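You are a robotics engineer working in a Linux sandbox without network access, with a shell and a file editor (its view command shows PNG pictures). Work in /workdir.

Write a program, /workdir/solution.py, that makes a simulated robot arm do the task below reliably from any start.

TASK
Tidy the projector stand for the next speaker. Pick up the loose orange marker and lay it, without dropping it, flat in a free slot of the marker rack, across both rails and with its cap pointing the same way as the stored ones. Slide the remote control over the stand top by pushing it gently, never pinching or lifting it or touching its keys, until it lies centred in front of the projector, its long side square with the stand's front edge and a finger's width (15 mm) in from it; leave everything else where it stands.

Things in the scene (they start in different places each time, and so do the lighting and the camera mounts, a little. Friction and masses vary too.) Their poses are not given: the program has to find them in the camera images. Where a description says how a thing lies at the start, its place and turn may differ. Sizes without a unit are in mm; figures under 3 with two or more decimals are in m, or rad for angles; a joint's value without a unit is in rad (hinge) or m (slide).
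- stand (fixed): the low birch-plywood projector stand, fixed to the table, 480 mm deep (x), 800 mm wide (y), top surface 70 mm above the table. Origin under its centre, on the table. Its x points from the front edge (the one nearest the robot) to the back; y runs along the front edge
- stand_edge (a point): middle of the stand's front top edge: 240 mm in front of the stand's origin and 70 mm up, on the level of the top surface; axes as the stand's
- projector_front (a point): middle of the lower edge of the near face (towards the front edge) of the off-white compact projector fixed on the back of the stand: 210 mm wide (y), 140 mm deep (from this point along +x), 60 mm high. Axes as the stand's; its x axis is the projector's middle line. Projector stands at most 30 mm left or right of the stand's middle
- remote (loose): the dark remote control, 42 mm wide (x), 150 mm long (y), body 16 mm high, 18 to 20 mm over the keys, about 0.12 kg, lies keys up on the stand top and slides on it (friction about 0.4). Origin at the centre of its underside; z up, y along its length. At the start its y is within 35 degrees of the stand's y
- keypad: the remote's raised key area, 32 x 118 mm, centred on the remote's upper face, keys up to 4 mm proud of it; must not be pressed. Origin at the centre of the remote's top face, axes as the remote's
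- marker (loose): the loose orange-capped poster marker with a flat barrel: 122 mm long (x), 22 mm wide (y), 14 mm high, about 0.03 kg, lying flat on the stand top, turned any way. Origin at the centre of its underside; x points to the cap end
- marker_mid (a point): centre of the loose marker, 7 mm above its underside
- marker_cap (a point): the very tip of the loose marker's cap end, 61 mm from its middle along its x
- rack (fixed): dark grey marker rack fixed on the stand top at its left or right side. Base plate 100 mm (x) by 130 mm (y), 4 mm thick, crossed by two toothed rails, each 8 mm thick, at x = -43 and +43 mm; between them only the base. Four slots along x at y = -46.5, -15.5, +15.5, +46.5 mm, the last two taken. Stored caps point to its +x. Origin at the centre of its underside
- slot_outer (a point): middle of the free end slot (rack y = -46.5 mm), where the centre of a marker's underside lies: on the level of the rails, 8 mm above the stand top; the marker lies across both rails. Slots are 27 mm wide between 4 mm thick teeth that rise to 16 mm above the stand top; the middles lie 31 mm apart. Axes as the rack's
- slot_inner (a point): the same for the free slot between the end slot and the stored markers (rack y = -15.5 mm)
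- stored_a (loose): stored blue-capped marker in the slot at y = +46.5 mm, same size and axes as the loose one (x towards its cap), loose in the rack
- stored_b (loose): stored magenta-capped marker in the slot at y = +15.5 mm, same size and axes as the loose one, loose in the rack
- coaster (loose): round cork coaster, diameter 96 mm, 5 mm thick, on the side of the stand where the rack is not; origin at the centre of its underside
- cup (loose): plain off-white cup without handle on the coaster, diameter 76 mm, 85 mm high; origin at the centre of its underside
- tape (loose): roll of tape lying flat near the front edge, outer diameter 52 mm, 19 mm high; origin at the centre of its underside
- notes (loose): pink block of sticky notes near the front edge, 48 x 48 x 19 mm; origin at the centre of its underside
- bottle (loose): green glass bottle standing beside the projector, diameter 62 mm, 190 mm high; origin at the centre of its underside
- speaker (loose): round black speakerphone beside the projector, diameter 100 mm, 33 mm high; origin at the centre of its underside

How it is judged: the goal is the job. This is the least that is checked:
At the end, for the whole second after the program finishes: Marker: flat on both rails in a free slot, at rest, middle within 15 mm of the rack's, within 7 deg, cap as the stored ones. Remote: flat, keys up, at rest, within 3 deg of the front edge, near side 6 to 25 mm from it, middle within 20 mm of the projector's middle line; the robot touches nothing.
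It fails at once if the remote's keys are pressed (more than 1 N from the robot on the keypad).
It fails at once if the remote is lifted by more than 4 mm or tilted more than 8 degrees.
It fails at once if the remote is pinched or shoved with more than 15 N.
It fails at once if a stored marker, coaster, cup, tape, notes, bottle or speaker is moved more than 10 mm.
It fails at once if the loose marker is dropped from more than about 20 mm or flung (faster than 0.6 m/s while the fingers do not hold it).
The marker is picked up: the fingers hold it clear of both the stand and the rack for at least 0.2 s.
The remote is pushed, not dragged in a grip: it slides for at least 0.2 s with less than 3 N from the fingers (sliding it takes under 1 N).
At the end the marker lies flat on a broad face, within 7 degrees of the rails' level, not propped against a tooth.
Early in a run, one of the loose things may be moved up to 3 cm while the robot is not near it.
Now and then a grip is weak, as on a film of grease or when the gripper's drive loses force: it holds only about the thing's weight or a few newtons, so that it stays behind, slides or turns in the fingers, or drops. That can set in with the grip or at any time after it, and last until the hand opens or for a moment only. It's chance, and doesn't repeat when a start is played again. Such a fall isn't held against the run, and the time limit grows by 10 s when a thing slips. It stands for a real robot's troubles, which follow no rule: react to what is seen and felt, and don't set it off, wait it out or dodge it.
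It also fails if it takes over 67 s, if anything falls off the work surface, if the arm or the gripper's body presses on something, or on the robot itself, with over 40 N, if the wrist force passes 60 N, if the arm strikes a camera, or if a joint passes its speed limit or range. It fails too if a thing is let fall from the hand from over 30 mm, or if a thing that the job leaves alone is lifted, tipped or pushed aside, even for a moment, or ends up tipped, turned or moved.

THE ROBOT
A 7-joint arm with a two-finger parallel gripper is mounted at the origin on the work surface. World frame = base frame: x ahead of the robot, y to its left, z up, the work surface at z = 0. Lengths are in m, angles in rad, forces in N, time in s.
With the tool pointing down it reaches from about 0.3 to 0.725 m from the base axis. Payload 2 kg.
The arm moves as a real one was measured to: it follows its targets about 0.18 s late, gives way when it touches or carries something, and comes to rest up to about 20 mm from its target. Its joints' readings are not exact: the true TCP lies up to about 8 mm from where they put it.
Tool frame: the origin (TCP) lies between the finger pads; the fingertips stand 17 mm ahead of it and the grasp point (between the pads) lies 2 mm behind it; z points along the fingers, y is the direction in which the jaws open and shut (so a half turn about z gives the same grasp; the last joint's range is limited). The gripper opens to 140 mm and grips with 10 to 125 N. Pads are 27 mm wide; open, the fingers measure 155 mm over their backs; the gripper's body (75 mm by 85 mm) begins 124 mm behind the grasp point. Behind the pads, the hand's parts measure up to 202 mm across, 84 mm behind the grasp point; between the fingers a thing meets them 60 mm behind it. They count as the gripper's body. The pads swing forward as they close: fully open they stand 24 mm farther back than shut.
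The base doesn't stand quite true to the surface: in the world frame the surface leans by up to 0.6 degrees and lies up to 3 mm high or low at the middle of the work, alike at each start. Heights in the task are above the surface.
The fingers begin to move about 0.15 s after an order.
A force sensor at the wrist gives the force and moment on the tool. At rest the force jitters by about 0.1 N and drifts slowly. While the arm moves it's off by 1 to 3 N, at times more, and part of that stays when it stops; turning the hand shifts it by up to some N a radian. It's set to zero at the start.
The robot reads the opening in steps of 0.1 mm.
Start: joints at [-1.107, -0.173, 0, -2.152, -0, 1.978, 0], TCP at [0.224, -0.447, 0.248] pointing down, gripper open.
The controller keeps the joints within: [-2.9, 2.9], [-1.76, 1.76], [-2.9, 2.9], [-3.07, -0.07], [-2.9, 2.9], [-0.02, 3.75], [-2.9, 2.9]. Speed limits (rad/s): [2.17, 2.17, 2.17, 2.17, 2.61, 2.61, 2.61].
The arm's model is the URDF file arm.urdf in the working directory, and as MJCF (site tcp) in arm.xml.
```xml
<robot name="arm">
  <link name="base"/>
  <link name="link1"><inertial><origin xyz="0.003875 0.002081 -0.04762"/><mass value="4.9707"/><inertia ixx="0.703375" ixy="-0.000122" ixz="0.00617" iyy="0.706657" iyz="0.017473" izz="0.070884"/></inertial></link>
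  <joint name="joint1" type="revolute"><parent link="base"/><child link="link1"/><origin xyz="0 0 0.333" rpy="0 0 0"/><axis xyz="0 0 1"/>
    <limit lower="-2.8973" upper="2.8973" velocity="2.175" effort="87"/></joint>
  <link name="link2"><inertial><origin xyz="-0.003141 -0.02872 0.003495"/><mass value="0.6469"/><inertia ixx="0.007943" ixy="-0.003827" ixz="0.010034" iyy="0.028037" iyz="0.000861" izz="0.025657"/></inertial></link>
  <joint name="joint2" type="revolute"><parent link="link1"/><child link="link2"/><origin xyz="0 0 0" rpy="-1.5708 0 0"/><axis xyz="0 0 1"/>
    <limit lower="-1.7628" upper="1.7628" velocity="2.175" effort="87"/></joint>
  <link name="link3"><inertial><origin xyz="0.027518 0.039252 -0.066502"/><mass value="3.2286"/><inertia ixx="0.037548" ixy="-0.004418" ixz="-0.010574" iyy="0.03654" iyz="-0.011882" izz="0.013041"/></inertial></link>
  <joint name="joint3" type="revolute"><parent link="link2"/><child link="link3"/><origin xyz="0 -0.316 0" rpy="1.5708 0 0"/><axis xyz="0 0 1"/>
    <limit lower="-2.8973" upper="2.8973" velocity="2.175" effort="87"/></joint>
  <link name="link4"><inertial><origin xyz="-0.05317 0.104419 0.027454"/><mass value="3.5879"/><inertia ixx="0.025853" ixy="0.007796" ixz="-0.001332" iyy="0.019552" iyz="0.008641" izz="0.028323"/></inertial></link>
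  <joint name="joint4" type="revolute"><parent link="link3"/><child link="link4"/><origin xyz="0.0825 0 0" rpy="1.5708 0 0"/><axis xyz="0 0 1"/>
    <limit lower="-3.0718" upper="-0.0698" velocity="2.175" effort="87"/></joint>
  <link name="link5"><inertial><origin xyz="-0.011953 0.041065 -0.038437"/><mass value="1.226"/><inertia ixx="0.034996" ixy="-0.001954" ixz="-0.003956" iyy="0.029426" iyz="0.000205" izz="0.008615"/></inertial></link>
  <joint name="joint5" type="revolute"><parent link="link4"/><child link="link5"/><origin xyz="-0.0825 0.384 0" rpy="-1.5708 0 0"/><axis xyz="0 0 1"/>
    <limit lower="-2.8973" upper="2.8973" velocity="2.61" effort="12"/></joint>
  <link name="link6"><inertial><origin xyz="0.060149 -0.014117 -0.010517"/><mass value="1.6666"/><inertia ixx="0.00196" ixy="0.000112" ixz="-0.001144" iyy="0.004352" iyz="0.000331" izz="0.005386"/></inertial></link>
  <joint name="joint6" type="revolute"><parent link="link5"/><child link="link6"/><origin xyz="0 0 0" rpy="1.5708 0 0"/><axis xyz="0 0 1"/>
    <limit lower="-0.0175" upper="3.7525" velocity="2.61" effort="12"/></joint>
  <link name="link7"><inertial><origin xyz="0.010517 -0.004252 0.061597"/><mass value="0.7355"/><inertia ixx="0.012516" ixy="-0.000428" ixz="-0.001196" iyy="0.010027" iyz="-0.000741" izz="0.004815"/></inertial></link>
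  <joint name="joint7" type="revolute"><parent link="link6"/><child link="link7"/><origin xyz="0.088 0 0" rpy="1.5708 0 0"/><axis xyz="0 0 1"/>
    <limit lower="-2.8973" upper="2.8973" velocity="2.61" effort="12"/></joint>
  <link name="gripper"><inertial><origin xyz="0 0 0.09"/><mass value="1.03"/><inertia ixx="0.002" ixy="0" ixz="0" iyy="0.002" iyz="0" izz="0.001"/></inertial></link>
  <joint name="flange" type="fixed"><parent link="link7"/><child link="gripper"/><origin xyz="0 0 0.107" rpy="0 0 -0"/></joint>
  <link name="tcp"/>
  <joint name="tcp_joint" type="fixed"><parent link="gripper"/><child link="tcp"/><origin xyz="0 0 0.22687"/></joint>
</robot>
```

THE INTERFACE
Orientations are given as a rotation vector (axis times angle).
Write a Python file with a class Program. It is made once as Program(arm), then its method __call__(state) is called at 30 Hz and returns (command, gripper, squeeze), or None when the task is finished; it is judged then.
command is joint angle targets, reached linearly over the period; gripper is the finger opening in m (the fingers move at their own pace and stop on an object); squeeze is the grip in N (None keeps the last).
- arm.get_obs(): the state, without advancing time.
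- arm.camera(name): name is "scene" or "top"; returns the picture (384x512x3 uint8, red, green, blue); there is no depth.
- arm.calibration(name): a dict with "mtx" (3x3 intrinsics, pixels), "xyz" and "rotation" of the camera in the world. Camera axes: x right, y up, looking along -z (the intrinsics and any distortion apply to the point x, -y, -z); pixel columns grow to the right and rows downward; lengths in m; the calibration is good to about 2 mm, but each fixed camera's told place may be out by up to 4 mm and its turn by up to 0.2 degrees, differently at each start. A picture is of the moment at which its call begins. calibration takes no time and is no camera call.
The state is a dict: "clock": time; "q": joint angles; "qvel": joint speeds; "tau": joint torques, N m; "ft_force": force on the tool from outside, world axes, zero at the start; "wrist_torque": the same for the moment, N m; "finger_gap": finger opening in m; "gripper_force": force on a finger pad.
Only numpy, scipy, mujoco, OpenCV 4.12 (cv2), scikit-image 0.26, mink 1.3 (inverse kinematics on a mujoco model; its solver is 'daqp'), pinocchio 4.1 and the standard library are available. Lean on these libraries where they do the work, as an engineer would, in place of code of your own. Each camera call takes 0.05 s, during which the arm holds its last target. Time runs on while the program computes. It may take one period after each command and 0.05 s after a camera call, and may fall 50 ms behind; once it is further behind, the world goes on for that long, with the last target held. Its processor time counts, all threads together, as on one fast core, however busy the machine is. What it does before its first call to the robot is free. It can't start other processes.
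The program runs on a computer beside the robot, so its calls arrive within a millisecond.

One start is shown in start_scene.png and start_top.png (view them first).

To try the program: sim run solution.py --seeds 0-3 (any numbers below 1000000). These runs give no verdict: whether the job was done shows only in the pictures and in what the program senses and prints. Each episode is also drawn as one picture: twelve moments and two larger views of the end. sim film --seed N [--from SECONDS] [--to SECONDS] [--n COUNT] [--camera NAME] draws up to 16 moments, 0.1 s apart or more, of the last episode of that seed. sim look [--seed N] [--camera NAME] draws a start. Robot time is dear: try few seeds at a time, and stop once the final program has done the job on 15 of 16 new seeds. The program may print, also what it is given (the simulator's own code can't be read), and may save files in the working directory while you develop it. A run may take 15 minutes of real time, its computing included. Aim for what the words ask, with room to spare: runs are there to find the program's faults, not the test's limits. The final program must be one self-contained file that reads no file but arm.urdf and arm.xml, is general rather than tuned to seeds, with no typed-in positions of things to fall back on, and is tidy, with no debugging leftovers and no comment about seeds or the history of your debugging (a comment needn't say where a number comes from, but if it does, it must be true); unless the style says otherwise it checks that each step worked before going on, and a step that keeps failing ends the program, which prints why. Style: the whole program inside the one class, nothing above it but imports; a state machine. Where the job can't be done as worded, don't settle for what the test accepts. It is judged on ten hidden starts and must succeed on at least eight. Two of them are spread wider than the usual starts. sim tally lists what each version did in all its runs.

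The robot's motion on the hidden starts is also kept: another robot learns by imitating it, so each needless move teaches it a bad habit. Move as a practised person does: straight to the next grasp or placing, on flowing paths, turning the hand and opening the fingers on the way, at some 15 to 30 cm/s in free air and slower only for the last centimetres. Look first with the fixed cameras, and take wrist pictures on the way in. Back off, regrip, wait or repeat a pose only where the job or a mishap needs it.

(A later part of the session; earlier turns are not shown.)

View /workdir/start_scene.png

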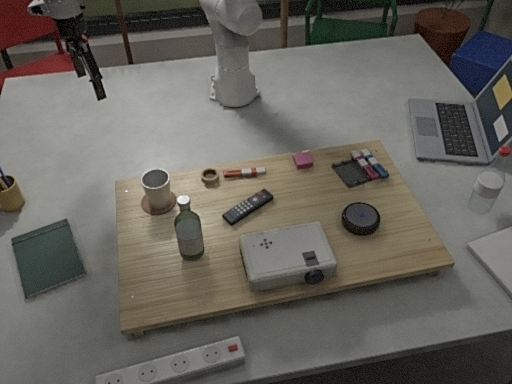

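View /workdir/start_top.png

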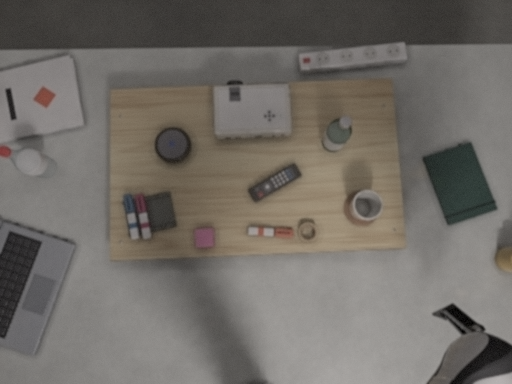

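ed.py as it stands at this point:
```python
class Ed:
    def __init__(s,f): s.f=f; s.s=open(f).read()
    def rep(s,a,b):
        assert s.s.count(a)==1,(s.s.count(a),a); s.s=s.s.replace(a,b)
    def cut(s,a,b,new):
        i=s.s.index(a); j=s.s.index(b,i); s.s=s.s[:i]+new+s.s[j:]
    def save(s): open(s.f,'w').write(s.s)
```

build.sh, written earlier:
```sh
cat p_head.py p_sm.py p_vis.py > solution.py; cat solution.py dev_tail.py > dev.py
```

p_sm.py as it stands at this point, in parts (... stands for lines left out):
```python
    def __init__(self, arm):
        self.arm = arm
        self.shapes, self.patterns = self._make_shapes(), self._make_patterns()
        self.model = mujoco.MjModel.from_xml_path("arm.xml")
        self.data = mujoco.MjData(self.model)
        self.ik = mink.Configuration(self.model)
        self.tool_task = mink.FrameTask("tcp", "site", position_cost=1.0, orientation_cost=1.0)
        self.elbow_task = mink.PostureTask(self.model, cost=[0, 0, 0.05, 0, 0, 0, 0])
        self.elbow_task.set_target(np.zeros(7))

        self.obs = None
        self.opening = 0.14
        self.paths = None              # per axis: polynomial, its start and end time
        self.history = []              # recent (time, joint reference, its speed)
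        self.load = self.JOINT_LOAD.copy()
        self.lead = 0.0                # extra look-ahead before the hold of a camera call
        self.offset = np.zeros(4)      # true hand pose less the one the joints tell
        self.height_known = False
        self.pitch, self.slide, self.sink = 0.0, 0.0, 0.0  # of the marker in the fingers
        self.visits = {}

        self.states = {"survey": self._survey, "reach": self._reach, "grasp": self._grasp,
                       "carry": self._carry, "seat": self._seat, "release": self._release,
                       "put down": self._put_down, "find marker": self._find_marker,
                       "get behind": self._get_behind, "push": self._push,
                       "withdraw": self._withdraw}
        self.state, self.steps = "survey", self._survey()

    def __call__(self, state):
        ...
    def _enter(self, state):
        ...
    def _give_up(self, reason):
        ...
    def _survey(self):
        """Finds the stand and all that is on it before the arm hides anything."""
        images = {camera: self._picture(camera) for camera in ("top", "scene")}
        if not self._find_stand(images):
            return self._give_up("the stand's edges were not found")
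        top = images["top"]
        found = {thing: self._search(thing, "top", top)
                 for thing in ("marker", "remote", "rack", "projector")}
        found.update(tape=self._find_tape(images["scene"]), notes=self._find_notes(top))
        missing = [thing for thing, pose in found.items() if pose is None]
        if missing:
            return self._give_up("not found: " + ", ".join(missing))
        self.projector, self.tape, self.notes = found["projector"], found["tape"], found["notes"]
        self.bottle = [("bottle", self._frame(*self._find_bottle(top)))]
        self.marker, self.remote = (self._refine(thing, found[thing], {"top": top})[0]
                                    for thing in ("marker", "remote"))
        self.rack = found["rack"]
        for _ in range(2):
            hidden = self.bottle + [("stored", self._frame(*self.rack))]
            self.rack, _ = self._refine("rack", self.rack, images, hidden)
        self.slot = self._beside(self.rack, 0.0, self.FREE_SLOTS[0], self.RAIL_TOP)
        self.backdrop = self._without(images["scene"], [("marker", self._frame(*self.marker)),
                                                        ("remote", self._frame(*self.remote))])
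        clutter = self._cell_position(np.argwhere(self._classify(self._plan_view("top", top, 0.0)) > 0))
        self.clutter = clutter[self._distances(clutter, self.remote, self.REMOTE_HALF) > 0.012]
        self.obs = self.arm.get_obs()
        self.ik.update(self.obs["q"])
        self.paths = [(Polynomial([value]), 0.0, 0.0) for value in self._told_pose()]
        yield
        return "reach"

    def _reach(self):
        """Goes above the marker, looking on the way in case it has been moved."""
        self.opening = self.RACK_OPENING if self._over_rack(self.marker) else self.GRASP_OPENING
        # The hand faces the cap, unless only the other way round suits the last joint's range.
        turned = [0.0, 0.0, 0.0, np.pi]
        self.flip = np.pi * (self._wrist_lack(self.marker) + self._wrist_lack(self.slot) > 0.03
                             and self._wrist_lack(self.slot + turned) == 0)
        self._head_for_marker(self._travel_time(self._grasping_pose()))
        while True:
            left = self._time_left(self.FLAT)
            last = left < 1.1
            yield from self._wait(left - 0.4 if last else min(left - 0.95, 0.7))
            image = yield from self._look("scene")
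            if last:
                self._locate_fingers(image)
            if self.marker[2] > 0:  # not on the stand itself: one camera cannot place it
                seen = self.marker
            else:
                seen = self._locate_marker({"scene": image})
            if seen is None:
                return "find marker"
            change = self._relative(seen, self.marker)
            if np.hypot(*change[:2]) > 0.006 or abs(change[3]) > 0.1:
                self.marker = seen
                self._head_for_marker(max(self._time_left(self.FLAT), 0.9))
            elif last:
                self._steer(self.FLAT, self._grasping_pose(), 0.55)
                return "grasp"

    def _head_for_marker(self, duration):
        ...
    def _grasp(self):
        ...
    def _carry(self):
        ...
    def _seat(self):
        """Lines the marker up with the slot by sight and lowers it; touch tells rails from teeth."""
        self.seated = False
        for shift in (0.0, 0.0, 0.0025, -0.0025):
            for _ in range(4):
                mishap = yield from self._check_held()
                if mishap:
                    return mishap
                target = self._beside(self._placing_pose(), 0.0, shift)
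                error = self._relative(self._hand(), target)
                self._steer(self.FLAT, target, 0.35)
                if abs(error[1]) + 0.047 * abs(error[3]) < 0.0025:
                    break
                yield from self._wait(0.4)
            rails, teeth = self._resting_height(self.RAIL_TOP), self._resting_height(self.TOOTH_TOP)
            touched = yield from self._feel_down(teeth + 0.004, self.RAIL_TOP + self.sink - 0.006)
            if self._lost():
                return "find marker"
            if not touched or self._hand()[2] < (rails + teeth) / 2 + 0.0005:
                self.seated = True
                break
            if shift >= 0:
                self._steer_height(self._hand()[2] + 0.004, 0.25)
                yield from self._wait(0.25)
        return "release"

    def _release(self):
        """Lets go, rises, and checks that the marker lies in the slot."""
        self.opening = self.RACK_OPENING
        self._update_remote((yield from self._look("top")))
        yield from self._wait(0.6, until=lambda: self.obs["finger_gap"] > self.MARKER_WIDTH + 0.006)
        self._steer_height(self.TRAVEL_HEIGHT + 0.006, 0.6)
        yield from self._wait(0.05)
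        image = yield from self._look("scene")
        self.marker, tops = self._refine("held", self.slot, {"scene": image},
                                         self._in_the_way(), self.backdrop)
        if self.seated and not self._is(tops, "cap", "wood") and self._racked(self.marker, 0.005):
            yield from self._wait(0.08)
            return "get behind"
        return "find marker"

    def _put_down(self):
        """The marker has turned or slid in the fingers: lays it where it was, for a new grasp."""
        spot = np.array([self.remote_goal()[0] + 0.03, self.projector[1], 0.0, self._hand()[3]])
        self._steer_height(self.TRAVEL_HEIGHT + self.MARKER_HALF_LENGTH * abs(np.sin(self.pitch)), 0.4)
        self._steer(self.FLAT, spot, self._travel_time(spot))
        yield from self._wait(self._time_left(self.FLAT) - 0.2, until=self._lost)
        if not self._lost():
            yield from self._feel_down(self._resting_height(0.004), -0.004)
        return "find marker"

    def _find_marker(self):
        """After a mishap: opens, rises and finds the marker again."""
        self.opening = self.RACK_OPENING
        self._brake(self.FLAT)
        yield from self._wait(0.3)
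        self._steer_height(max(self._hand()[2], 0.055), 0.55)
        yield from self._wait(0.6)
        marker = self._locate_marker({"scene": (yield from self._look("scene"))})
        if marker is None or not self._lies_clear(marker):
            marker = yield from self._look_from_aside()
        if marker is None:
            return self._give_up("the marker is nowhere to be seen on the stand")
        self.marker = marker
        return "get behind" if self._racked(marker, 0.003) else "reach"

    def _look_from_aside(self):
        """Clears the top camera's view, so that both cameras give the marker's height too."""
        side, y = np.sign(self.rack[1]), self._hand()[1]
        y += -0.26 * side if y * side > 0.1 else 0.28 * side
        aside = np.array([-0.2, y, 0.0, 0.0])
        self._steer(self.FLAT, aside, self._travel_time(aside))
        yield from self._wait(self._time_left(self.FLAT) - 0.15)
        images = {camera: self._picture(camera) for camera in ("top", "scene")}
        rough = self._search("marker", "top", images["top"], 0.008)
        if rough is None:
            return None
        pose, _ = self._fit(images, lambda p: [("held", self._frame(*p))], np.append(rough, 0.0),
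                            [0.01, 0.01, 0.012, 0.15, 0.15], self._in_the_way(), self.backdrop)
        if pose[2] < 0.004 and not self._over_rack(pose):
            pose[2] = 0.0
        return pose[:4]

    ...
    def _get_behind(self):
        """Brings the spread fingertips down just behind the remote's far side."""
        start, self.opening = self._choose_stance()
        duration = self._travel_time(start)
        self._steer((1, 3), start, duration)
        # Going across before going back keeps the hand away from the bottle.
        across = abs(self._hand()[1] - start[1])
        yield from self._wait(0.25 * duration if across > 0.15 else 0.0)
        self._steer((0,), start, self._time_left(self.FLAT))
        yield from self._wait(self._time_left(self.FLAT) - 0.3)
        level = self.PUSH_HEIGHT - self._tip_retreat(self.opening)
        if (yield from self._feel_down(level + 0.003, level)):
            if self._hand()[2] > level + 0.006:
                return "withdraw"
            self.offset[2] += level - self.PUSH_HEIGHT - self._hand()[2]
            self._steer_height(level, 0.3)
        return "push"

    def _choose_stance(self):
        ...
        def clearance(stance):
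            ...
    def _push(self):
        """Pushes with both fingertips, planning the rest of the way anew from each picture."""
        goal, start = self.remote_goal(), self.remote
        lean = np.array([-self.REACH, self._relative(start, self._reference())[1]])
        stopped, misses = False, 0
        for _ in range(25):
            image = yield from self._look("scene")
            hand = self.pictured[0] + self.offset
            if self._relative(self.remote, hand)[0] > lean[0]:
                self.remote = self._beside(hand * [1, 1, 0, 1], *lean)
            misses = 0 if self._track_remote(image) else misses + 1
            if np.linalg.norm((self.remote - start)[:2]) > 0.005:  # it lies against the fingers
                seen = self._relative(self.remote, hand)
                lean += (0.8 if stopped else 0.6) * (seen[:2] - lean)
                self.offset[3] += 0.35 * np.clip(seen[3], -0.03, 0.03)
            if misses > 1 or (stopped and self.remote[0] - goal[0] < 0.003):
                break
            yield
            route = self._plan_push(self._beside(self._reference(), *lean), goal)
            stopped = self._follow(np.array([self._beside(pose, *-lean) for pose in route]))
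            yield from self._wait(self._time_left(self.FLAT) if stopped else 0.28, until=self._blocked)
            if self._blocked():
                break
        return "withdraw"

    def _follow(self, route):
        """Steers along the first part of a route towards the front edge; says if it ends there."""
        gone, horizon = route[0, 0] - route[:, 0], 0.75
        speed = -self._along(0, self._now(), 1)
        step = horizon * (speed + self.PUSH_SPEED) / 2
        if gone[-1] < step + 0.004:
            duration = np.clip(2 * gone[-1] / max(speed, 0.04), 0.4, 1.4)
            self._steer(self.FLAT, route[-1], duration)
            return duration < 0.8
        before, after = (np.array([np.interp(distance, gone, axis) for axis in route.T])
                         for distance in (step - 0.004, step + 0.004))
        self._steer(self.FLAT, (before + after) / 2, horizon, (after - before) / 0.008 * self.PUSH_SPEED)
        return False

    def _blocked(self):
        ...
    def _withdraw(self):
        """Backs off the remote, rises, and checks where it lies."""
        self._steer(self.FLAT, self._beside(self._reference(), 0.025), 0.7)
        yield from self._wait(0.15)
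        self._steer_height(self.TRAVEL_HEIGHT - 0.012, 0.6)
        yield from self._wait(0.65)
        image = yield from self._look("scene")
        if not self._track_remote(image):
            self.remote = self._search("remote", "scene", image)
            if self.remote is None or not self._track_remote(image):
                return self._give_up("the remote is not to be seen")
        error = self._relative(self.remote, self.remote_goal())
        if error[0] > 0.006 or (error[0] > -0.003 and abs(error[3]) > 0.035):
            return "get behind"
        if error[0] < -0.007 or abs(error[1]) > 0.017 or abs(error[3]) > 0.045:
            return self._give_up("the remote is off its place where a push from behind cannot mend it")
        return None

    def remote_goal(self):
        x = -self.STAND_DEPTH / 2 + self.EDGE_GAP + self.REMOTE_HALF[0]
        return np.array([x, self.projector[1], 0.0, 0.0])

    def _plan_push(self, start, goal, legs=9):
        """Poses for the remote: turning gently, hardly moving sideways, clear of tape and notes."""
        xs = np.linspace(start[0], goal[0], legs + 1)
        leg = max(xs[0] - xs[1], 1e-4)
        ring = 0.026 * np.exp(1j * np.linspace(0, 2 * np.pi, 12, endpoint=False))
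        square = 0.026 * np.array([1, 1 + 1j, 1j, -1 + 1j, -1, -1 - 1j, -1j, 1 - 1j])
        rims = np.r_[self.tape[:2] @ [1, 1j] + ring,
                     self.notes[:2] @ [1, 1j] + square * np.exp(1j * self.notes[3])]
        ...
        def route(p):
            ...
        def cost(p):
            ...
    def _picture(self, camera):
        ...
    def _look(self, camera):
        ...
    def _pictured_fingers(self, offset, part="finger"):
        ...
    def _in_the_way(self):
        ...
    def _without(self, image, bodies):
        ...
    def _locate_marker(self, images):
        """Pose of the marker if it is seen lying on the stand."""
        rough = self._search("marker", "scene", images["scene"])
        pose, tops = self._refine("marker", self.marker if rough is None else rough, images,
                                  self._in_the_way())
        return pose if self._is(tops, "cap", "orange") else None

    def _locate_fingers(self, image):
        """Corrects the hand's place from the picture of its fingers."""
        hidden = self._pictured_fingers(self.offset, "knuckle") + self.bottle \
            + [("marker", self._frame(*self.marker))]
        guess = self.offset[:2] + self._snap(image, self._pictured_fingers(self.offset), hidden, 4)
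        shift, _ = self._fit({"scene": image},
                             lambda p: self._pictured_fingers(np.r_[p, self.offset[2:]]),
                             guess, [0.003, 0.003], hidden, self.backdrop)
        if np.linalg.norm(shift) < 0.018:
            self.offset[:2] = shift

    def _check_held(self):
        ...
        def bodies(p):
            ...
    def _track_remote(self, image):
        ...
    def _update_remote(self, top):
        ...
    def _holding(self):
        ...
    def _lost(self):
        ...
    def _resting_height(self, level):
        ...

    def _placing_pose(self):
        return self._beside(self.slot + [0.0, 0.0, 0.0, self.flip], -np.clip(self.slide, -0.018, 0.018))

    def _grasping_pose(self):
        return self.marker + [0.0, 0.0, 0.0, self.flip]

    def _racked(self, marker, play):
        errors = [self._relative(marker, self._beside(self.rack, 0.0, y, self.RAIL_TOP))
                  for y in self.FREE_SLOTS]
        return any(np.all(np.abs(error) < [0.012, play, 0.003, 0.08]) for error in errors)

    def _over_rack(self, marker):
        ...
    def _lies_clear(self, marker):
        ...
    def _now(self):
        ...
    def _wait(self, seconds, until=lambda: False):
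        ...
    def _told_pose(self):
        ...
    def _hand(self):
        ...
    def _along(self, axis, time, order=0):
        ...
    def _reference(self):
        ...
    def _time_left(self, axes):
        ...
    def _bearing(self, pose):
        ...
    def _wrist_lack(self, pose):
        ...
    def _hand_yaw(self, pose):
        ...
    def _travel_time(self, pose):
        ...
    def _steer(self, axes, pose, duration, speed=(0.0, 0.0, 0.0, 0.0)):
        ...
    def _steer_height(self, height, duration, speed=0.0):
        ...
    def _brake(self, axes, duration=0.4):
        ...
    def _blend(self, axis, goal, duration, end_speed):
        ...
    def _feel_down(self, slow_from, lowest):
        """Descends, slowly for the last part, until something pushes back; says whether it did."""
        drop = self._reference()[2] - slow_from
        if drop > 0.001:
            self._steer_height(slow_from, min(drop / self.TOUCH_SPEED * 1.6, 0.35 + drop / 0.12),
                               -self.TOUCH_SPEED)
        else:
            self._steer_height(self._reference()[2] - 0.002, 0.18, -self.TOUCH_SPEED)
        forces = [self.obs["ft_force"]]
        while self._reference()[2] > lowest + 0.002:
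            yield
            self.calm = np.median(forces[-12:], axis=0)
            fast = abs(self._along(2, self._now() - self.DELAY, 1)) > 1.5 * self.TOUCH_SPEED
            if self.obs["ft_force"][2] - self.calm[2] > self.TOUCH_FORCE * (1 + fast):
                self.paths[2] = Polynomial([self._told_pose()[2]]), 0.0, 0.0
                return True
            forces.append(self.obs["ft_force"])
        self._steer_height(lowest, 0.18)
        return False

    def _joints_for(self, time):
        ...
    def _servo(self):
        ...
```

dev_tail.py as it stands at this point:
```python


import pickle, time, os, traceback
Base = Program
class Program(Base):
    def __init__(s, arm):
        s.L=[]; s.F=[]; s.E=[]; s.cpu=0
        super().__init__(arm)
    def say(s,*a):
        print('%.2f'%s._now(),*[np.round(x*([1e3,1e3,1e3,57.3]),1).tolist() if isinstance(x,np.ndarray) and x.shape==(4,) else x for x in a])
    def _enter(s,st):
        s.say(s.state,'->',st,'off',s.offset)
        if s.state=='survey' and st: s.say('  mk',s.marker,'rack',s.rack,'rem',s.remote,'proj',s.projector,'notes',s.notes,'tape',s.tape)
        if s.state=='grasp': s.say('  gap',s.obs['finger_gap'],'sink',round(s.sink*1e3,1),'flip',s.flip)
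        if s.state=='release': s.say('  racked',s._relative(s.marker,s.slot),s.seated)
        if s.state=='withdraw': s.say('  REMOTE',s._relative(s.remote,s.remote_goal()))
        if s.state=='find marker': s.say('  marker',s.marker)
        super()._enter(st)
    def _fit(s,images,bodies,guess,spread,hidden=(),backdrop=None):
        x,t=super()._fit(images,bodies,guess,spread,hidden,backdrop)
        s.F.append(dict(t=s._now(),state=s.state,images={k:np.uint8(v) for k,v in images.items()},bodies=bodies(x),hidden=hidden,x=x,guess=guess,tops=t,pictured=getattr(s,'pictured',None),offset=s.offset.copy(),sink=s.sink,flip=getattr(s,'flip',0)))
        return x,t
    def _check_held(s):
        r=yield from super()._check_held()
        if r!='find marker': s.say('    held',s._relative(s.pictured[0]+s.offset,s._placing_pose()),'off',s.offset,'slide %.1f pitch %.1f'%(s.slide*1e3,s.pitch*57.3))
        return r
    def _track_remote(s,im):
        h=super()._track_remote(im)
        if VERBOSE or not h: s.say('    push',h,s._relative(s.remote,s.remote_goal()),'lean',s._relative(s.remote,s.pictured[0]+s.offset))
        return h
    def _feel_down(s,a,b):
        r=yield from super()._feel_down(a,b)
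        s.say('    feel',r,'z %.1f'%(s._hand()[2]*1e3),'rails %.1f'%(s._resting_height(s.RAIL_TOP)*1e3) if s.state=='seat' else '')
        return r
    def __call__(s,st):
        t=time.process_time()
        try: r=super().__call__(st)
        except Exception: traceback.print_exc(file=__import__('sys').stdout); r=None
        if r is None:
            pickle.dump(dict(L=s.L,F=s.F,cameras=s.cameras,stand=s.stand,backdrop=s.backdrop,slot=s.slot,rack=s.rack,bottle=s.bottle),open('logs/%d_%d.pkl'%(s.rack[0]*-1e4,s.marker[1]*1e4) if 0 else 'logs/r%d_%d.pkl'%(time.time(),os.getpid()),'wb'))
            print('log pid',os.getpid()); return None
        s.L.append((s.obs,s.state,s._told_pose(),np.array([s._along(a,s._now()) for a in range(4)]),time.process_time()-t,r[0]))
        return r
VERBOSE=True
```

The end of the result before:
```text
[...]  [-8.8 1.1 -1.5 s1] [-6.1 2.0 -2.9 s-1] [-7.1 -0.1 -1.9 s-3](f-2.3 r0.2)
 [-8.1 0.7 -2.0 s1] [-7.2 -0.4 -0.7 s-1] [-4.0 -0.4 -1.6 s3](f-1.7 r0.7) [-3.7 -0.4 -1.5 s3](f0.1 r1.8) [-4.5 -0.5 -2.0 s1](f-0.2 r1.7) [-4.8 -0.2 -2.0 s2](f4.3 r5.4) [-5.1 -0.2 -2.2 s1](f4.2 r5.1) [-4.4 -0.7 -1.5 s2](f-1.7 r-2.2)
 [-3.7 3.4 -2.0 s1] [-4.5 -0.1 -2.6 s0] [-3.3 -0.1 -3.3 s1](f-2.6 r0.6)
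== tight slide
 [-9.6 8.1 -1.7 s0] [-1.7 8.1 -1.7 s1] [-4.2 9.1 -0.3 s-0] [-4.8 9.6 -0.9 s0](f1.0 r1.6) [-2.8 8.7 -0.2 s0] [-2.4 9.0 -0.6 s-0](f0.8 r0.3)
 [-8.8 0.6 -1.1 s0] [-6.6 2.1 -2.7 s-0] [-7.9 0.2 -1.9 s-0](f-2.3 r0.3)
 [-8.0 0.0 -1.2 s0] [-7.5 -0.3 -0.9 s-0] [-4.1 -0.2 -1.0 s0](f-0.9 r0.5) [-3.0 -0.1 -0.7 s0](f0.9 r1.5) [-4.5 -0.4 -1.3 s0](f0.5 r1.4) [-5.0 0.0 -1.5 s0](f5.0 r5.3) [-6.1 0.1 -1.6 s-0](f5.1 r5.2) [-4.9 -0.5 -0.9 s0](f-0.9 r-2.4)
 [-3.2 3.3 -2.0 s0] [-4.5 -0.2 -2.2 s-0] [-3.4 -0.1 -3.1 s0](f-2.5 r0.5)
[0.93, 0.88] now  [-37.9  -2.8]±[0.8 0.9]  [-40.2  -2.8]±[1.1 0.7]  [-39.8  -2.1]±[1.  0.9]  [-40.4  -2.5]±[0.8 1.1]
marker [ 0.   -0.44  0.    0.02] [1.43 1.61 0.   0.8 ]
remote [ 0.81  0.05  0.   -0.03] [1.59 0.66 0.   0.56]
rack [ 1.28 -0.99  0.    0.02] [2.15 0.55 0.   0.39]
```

```bash
cd /workdir; python - <<'E'
from ed import Ed
s=Ed('p_sm.py')
s.cut('        self.seated = False\n','    def _release','''        self.seated, side = False, 0.0
        for shift in (0.0, 0.002, -0.0025, 0.004):
            if shift:
                self._steer_height(self._hand()[2] + 0.003, 0.25)
            for _ in range(4):
                mishap = yield from self._check_held()
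                if mishap:
                    return mishap
                if shift and not side:
                    side = np.copysign(1.0, -self._relative(self._hand(), self._placing_pose())[1])
                target = self._beside(self._placing_pose(), 0.0, side * shift)
                error = self._relative(self._hand(), target)
                self._steer(self.FLAT, target, 0.3)
                if abs(error[1]) + 0.047 * abs(error[3]) < 0.003:
                    break
                yield from self._wait(0.35)
            yield from self._wait(0.2 * bool(shift))
            rails, teeth = self._resting_height(self.RAIL_TOP), self._resting_height(self.TOOTH_TOP)
            touched = yield from self._feel_down(teeth + 0.004, self.RAIL_TOP + self.sink - 0.006)
            if self._lost():
                return "find marker"
            self.seated = not touched or self._hand()[2] < (rails + teeth) / 2 - 0.0005
            if self.seated:
                break
        return "release"

''')
s.cut('        self.marker, tops = self._refine("held"','    def _put_down','''        self.marker, tops = self._refine("held", self.slot, {"scene": image},
                                         self._in_the_way(), self.backdrop, 0.004)
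        if self.seated and not self._is(tops, "cap", "grey") and self._racked(self.marker, 1.6):
            yield from self._wait(0.08)
            return self._after_marker()
        return "find marker"

    def _after_marker(self):
        return "check" if self.remote_placed else "get behind"

''')
s.rep('''        spot = np.array([self.remote_goal()[0] + 0.03, self.projector[1], 0.0, self._hand()[3]])
''','''        spot = np.append(self.free_spot, [0.0, self._hand()[3]])
''')
s.rep('''lays it where it was, for a new grasp''','lays it down for a new grasp')
s.rep('''        return "get behind" if self._racked(marker, 0.003) else "reach"
''','''        return self._after_marker() if self._racked(marker) else "reach"
''')
s.cut('        images = {camera: self._picture(camera) for camera in ("top", "scene")}\n        rough','    # ---','''        return self._locate_in_space()

''')
s.rep('''    def _locate_fingers(''','''    def _locate_in_space(self):
        """Pose of the marker, wherever it rests, from both cameras."""
        images = {camera: self._picture(camera) for camera in ("top", "scene")}
        rough = self._search("marker", "top", images["top"], 0.008)
        if rough is None:
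            return None
        pose, _ = self._fit(images, lambda p: [("held", self._frame(*p))], np.append(rough, 0.0),
                            [0.01, 0.01, 0.012, 0.15, 0.15], self._in_the_way(), self.backdrop)
        if pose[2] < 0.004 and not self._over_rack(pose):
            pose[2] = 0.0
        return pose[:4]

    def _locate_fingers(''')
s.rep('''    def _racked(self, marker, play):''','''    def _racked(self, marker, leeway=1.0):''')
s.rep("np.all(np.abs(error) < [0.012, play, 0.003, 0.08]) for error in errors)","np.all(np.abs(error) < leeway * self.SLOT_PLAY) for error in errors)")
s.rep('''        start, self.opening = self._choose_stance()
''','''        start, opening = self._choose_stance()
''')
s.rep('''        self._steer((0,), start, self._time_left(self.FLAT))
''','''        self._steer((0,), start, self._time_left(self.FLAT))
        self.opening = opening
''')
s.cut("        stopped, misses = False, 0\n","    def _follow",'''        turns, misses = [self.offset[3]] * 2, 0
        for _ in range(25):
            route = self._plan_push(self._beside(self._reference(), *lean), goal)
            stopped = self._follow(np.array([self._beside(pose, *-lean) for pose in route]))
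            yield from self._wait(self._time_left(self.FLAT) if stopped else 0.22, until=self._blocked)
            if self._blocked():
                break
            image = yield from self._look("scene")
            hand = self.pictured[0] + self.offset
            if self._relative(self.remote, hand)[0] > lean[0]:
                self.remote = self._beside(hand * [1, 1, 0, 1], *lean)
            misses = 0 if self._track_remote(image) else misses + 1
            if misses > 1 or (stopped and self.remote[0] - goal[0] < 0.003):
                break
            if np.linalg.norm((self.remote - start)[:2]) > 0.006:  # it lies against the fingers
                seen = self._relative(self.remote, hand)
                lean += (0.8 if stopped else 0.5) * (seen[:2] - lean)
                turns.append(self.offset[3] + seen[3])
                self.offset[3] = np.clip(np.mean(turns[-6:]), -0.08, 0.08)
            yield
        return "withdraw"

''')
s.rep("route[:, 0], 0.75","route[:, 0], 0.6"); s.rep("return duration < 0.8","return duration < 0.7")
s.cut('        self._steer(self.FLAT, self._beside(self._reference(), 0.025)','        image = yield','''        self._steer(self.FLAT, self._beside(self._reference(), 0.012), 0.45)
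        yield from self._wait(0.12)
        self._steer_height(0.08, 0.8)
        yield from self._wait(0.85)
''')
s.rep('''cannot mend it")
        return None
''','''cannot mend it")
        self.remote_placed, self.free_spot = True, self.remote[:2] + [0.13, 0.0]
        return "check"

    def _check(self):
        """With the arm away from the rack, both cameras confirm the marker."""
        if abs(self._hand()[1] - self.rack[1]) < 0.2:
            marker = yield from self._look_from_aside()
        else:
            marker = self._locate_in_space()
        if marker is None:
            return self._give_up("the marker is nowhere to be seen on the stand")
        self.marker = marker
        return None if self._racked(marker) else "reach"
''')
s.rep('"withdraw": self._withdraw}','"withdraw": self._withdraw, "check": self._check}')
s.rep("        self.visits = {}\n","        self.remote_placed = False\n        self.visits = {}\n")
s.rep('''        self.backdrop = self._without''','''        self.free_spot = self.marker[:2]
        self.backdrop = self._without''')
s.rep("self.calm = np.median","self.calm = np.median")
s.save()
h=Ed('p_head.py'); h.rep("    EDGE_GAP","    SLOT_PLAY = np.array([0.013, 0.0035, 0.0035, 0.08])  # of a racked marker's pose, as seen\n    EDGE_GAP"); h.save()
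d=Ed('dev_tail.py'); d.rep("        if s.state=='find marker'","        if s.state=='check': s.say('  MARKER',s._relative(s.marker,s.slot))\n        if s.state=='find marker'"); d.rep("VERBOSE=True","VERBOSE=False"); d.save()
E
sh build.sh; sim run dev.py --seeds 20-23
```

```text
seed 20: ran (16.82 s, 0.26 s of it while the program computed)
  peaks (forces smoothed over 0.04 s; joint_speed as a share of its limit): {'wrist_N': 7.27, 'joint_speed': 0.39}
  printed:
    0.30 survey -> reach off [0.0, 0.0, 0.0, 0.0]
    0.30   mk [-176.5, -14.9, 0.0, 16.3] rack [-126.4, 281.8, 0.0, -6.7] rem [-32.5, -48.0, 0.0, -13.9] proj [86.0, -24.0, 0.0, 0.0] notes [-196.0, 137.4, 0.0, 7.1] tape [-186.0, -138.0, 0.0, 0.0]
    2.73 reach -> grasp off [-1.8, 0.5, 0.0, 0.0]
    4.07     feel True z 1.0 
    4.37 grasp -> carry off [-1.8, 0.5, -3.2, 0.0]
    4.37   gap 0.020561999999999997 sink 2.0 flip 0.0
    4.98     held [-18.3, -250.6, 32.1, 21.2] off [-4.9, 0.7, -3.2, -1.6] slide -0.5 pitch -0.0
    5.87     held [-4.1, -47.4, 33.8, 3.4] off [-6.8, -1.2, -3.2, -1.7] slide 0.6 pitch 0.0
    6.37 carry -> seat off [-6.8, -1.2, -3.2, -1.7]
    6.45     held [-1.1, -0.9, 19.7, 0.4] off [-6.5, -2.3, -3.2, -1.5] slide -0.9 pitch 0.0
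    7.35     feel True z 9.7 rails 10.0
    7.35 seat -> release off [-6.5, -2.3, -3.2, -1.5]
    7.82 release -> get behind off [-6.5, -2.3, -3.2, -1.5]
    7.82   racked [1.6, 1.2, 0.0, -0.6] True
    10.32     feel False z -1.1 
    10.32 get behind -> push off [-6.5, -2.3, -3.2, -1.5]
    14.25 push -> withdraw off [-6.5, -2.3, -3.2, -1.2]
    15.33 withdraw -> check off [-6.5, -2.3, -3.2, -1.2]
    15.33   REMOTE [-1.6, -0.2, 0.0, 1.4]
    15.43 check -> None off [-6.5, -2.3, -3.2, -1.2]
    15.43   MARKER [4.2, -0.0, 2.7, 0.8]
    log pid 14523
seed 21: ran (32.17 s, 0.25 s of it while the program computed)
  peaks (forces smoothed over 0.04 s; joint_speed as a share of its limit): {'wrist_N': 7.11, 'joint_speed': 0.42}
  printed:
    0.32 survey -> reach off [0.0, 0.0, 0.0, 0.0]
    0.32   mk [-174.8, 36.6, 0.0, -43.4] rack [-98.4, 284.0, 0.0, 5.0] rem [-29.4, -29.5, 0.0, -34.0] proj [88.0, 28.0, 0.0, 0.0] notes [-183.0, -139.3, 0.0, -5.2] tape [-194.0, 142.0, 0.0, 0.0]
    3.38 reach -> grasp off [-5.6, 4.8, 0.0, 0.0]
    4.72     feel True z 0.2 
    5.02 grasp -> carry off [-5.6, 4.8, -2.5, 0.0]
    5.02   gap 0.020711 sink 2.0 flip 0.0
    5.63     held [-99.0, -189.6, 32.2, -47.2] off [-7.2, 4.6, -2.5, -0.0] slide -2.1 pitch 0.0
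    6.32     held [-26.9, -49.7, 33.8, -12.5] off [-8.2, 4.0, -2.5, -0.3] slide -2.2 pitch 0.0
    6.82 carry -> seat off [-8.2, 4.0, -2.5, -0.3]
    6.90     held [-0.0, 0.0, 19.6, -1.8] off [-7.2, 4.2, -2.5, -2.1] slide -3.2 pitch 0.0
    7.67     feel True z 12.6 rails 10.0
    7.67 seat -> release off [-7.2, 4.2, -2.5, -2.1]
    8.13 release -> get behind off [-7.2, 4.2, -2.5, -2.1]
    8.13   racked [-0.9, -0.7, 0.0, -7.3] True
    10.53     feel False z -0.9 
    10.53 get behind -> push off [-7.2, 4.2, -2.5, -2.1]
    14.55 push -> withdraw off [-7.2, 4.2, -2.5, -3.7]
    15.63 withdraw -> check off [-7.2, 4.2, -2.5, -3.7]
    15.63   REMOTE [1.1, -2.2, 0.0, 0.6]
    15.73 check -> reach off [-7.2, 4.2, -2.5, -3.7]
    15.73   MARKER [4.1, -2.5, 4.6, -1.3]
    16.80 reach -> grasp off [-4.7, 3.7, -2.5, -3.7]
    17.70     feel False z 18.4 
    17.93 grasp -> carry off [-4.7, 3.7, -2.5, -3.7]
    17.93   gap 0.020561999999999997 sink 5.8 flip 0.0
    18.55     held [1.8, -2.3, 44.9, -0.7] off [-4.5, 3.5, -2.5, -3.2] slide -2.2 pitch -0.0
    19.05 carry -> seat off [-4.5, 3.5, -2.5, -3.2]
    19.13     held [-3.1, 0.4, 24.7, -0.0] off [-5.1, 3.6, -2.5, -3.2] slide -4.3 pitch 0.0
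    19.97     feel True z 14.7 rails 13.8
    19.97 seat -> release off [-5.1, 3.6, -2.5, -3.2]
    20.33 release -> find marker off [-5.1, 3.6, -2.5, -3.2]
    20.33   racked [1.0, -1.0, 0.0, -9.4] True
    23.02 find marker -> reach off [-5.1, 3.6, -2.5, -3.2]
    23.02   marker [-89.1, 237.6, 11.6, 6.9]
    24.42 reach -> grasp off [-4.3, 3.5, -2.5, -3.2]
    25.28     feel False z 17.5 
    25.52 grasp -> carry off [-4.3, 3.5, -2.5, -3.2]
    25.52   gap 0.020711 sink 5.9 flip 0.0
    26.13     held [1.6, 0.2, 43.9, 1.1] off [-5.7, 4.1, -2.5, -3.6] slide -2.0 pitch 0.0
    26.63 carry -> seat off [-5.7, 4.1, -2.5, -3.6]
    26.72     held [-2.9, 0.4, 24.9, -0.1] off [-5.9, 4.0, -2.5, -3.5] slide -4.1 pitch 0.0
    27.65     feel True z 13.8 rails 13.9
    27.65 seat -> release off [-5.9, 4.0, -2.5, -3.5]
    28.02 release -> find marker off [-5.9, 4.0, -2.5, -3.5]
    28.02   racked [2.9, -2.0, 0.0, -9.8] True
    30.70 find marker -> check off [-5.9, 4.0, -2.5, -3.5]
    30.70   marker [-87.8, 236.8, 11.2, 5.3]
    30.80 check -> None off [-5.9, 4.0, -2.5, -3.5]
    30.80   MARKER [6.4, -1.4, 3.2, 0.3]
    log pid 14526
seed 22: ran (46.88 s, 0.39 s of it while the program computed)
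  peaks (forces smoothed over 0.04 s; joint_speed as a share of its limit): {'wrist_N': 7.4, 'joint_speed': 0.59}
  printed:
    0.39 survey -> reach off [0.0, 0.0, 0.0, 0.0]
    0.39   mk [-174.4, 36.6, 0.0, 105.5] rack [-125.2, -287.3, 0.0, -13.5] rem [-34.1, -1.0, 0.0, 12.1] proj [88.0, 28.0, 0.0, 0.0] notes [-181.0, 142.0, 0.0, 0.0] tape [-180.0, -136.0, 0.0, 0.0]
    2.89 reach -> grasp off [-8.4, 3.3, 0.0, 0.0]
    4.16     feel True z 1.7 
    4.46 grasp -> carry off [-8.4, 3.3, -3.9, 0.0]
    4.46   gap 0.020711 sink 2.0 flip 0.0
    5.08     held [-126.6, 347.6, 32.2, 116.9] off [-11.8, 4.6, -3.9, -1.5] slide -0.3 pitch 0.0
    6.53     held [-10.8, 32.7, 33.7, 11.3] off [-8.5, 6.0, -3.9, -0.4] slide -2.8 pitch 0.0
    7.03 carry -> seat off [-8.5, 6.0, -3.9, -0.4]
    7.11     held [11.0, 2.2, 19.7, 0.8] off [-2.6, 7.0, -3.9, 0.3] slide 2.6 pitch 0.0
    7.53     feel True z 19.1 rails 10.0
    7.61     held [1.0, -1.2, 11.2, -0.0] off [-1.7, 6.9, -3.9, 0.3] slide 2.0 pitch -0.0
    8.06     held [-3.7, 0.9, 14.0, 0.9] off [-3.5, 6.5, -3.9, 1.2] slide 0.2 pitch -0.0
    8.76     feel True z 15.9 rails 10.0
    8.84     held [1.5, 1.7, 7.8, -0.7] off [-3.6, 6.1, -3.9, 0.5] slide 2.1 pitch -0.0
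    9.29     held [4.2, -0.2, 9.8, -0.1] off [-2.0, 6.5, -3.9, 0.3] slide 4.0 pitch -0.0
    10.06     feel True z 11.7 rails 10.0
    10.06 seat -> release off [-2.0, 6.5, -3.9, 0.3]
    10.53 release -> get behind off [-2.0, 6.5, -3.9, 0.3]
    10.53   racked [-2.6, -1.8, 0.0, 1.3] True
    13.26     feel False z -1.0 
    13.26 get behind -> push off [-2.0, 6.5, -3.9, 0.3]
    17.16 push -> withdraw off [-2.0, 6.5, -3.9, -2.7]
    18.24 withdraw -> check off [-2.0, 6.5, -3.9, -2.7]
    18.24   REMOTE [1.7, 0.2, 0.0, 0.3]
    18.34 check -> reach off [-2.0, 6.5, -3.9, -2.7]
    18.34   MARKER [-9.9, 0.5, 4.1, -0.6]
    20.16 reach -> grasp off [-5.3, 6.1, -3.9, -2.7]
    21.06     feel False z 17.8 
    21.29 grasp -> carry off [-5.3, 6.1, -3.9, -2.7]
    21.29   gap 0.020561999999999997 sink 5.7 flip 0.0
    21.91     held [0.0, 2.5, 44.3, 0.2] off [-0.4, 7.5, -3.9, -2.1] slide 3.8 pitch -0.0
    22.41 carry -> seat off [-0.4, 7.5, -3.9, -2.1]
    22.49     held [-1.7, 0.1, 24.2, 0.9] off [-1.5, 7.2, -3.9, -1.3] slide 3.3 pitch -0.0
    23.43     feel True z 14.3 rails 13.7
    23.43 seat -> release off [-1.5, 7.2, -3.9, -1.3]
    23.89 release -> check off [-1.5, 7.2, -3.9, -1.3]
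    23.89   racked [-5.5, -2.0, 0.0, 1.6] True
    25.49 check -> reach off [-1.5, 7.2, -3.9, -1.3]
    25.49   MARKER [-6.3, 0.0, 4.1, -0.4]
    26.82 reach -> grasp off [-0.6, 7.0, -3.9, -1.3]
    27.69     feel False z 18.0 
    27.93 grasp -> carry off [-0.6, 7.0, -3.9, -1.3]
    27.93   gap 0.020711 sink 5.9 flip 0.0
    28.54     held [-1.1, 0.4, 44.3, 0.3] off [-0.5, 7.5, -3.9, -0.6] slide 4.0 pitch -0.0
    29.04 carry -> seat off [-0.5, 7.5, -3.9, -0.6]
    29.12     held [-1.0, 0.1, 24.4, -0.2] off [-1.5, 7.3, -3.9, -1.1] slide 4.2 pitch -0.0
    29.99     feel True z 14.3 rails 13.9
    29.99 seat -> release off [-1.5, 7.3, -3.9, -1.1]
    30.46 release -> check off [-1.5, 7.3, -3.9, -1.1]
    30.46   racked [-6.3, -2.0, 0.0, 0.8] True
    32.06 check -> reach off [-1.5, 7.3, -3.9, -1.1]
    32.06   MARKER [-3.5, -0.4, 4.2, 0.1]
    33.39 reach -> grasp off [-0.7, 7.0, -3.9, -1.1]
    34.26     feel False z 18.1 
    34.49 grasp -> carry off [-0.7, 7.0, -3.9, -1.1]
    34.49   gap 0.020711 sink 5.9 flip 0.0
    35.11     held [0.5, -0.6, 44.5, 0.5] off [-1.6, 7.1, -3.9, -0.7] slide 4.1 pitch -0.0
    35.19     held [0.5, -0.6, 45.9, 0.1] off [-2.1, 7.3, -3.9, -1.0] slide 4.3 pitch -0.0
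    35.69 carry -> seat off [-2.1, 7.3, -3.9, -1.0]
    35.77     held [-0.3, -0.4, 24.4, 0.0] off [-2.3, 7.1, -3.9, -1.1] slide 4.8 pitch -0.0
    36.67     feel True z 14.4 rails 13.9
    36.67 seat -> release off [-2.3, 7.1, -3.9, -1.1]
    37.14 release -> check off [-2.3, 7.1, -3.9, -1.1]
    37.14   racked [-5.8, -2.1, 0.0, 1.0] True
    38.74 check -> reach off [-2.3, 7.1, -3.9, -1.1]
    38.74   MARKER [-2.9, -0.4, 4.2, 0.2]
    40.08 reach -> grasp off [-2.0, 6.8, -3.9, -1.1]
    40.94     feel False z 18.1 
    41.17 grasp -> carry off [-2.0, 6.8, -3.9, -1.1]
    41.17   gap 0.020711 sink 5.9 flip 0.0
    41.79     held [-0.1, -0.6, 44.3, 0.5] off [-2.8, 6.9, -3.9, -0.7] slide 3.0 pitch -0.0
    41.88     held [1.9, -0.2, 45.8, 0.8] off [-2.1, 7.3, -3.9, -0.4] slide 4.2 pitch -0.0
    42.38 carry -> seat off [-2.1, 7.3, -3.9, -0.4]
    42.46     held [-0.5, 0.3, 24.3, -0.2] off [-2.4, 7.1, -3.9, -0.8] slide 4.2 pitch -0.0
    43.42     feel False z 13.9 rails 13.9
    43.42 seat -> release off [-2.4, 7.1, -3.9, -0.8]
    43.89 release -> check off [-2.4, 7.1, -3.9, -0.8]
    43.89   racked [-5.8, -2.0, 0.0, 0.5] True
    45.49 check -> reach off [-2.4, 7.1, -3.9, -0.8]
    45.49   MARKER [-3.4, 0.2, 4.3, -0.5]
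    Stopped in state 'check': 'reach' has been tried 5 times without success.
    log pid 14525
seed 23: ran (17.47 s, 0.16 s of it while the program computed)
  peaks (forces smoothed over 0.04 s; joint_speed as a share of its limit): {'wrist_N': 7.15, 'joint_speed': 0.42}
  printed:
    0.29 survey -> reach off [0.0, 0.0, 0.0, 0.0]
    0.29   mk [-177.5, -7.6, 0.0, 39.7] rack [-113.6, -287.6, 0.0, -4.9] rem [-30.3, -14.0, 0.0, -2.6] proj [90.0, 20.0, 0.0, 0.0] notes [-175.8, 143.3, 0.0, -8.1] tape [-178.0, -140.0, 0.0, 0.0]
    3.02 reach -> grasp off [-6.7, 4.2, 0.0, 0.0]
    4.33     feel True z 1.8 
    4.62 grasp -> carry off [-6.7, 4.2, -4.0, 0.0]
    4.62   gap 0.020711 sink 2.0 flip 0.0
    5.24     held [-90.9, 316.8, 32.2, 43.5] off [-9.2, 3.9, -4.0, -0.7] slide -1.4 pitch 0.0
    6.49     held [-9.2, 38.3, 33.8, 5.4] off [-7.2, 5.6, -4.0, -0.4] slide -1.4 pitch 0.0
    6.99 carry -> seat off [-7.2, 5.6, -4.0, -0.4]
    7.08     held [2.0, 0.3, 19.7, 0.0] off [-4.7, 5.8, -4.0, -0.4] slide -1.7 pitch 0.0
    7.97     feel True z 9.3 rails 10.0
    7.97 seat -> release off [-4.7, 5.8, -4.0, -0.4]
    8.44 release -> get behind off [-4.7, 5.8, -4.0, -0.4]
    8.44   racked [-1.8, -0.7, 0.0, -1.0] True
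    11.01     feel False z -1.1 
    11.01 get behind -> push off [-4.7, 5.8, -4.0, -0.4]
    14.99 push -> withdraw off [-4.7, 5.8, -4.0, -1.1]
    16.07 withdraw -> check off [-4.7, 5.8, -4.0, -1.1]
    16.07   REMOTE [-0.4, 0.4, 0.0, 0.7]
    16.18 check -> None off [-4.7, 5.8, -4.0, -1.1]
    16.18   MARKER [0.9, 0.9, 3.4, -1.2]
    log pid 14527
seed 20 drawn, picture: /workdir/pics/film_23_20.png
seed 21 drawn, picture: /workdir/pics/film_23_21.png
seed 22 drawn, picture: /workdir/pics/film_23_22.png
seed 23 drawn, picture: /workdir/pics/film_23_23.png
4 run
```

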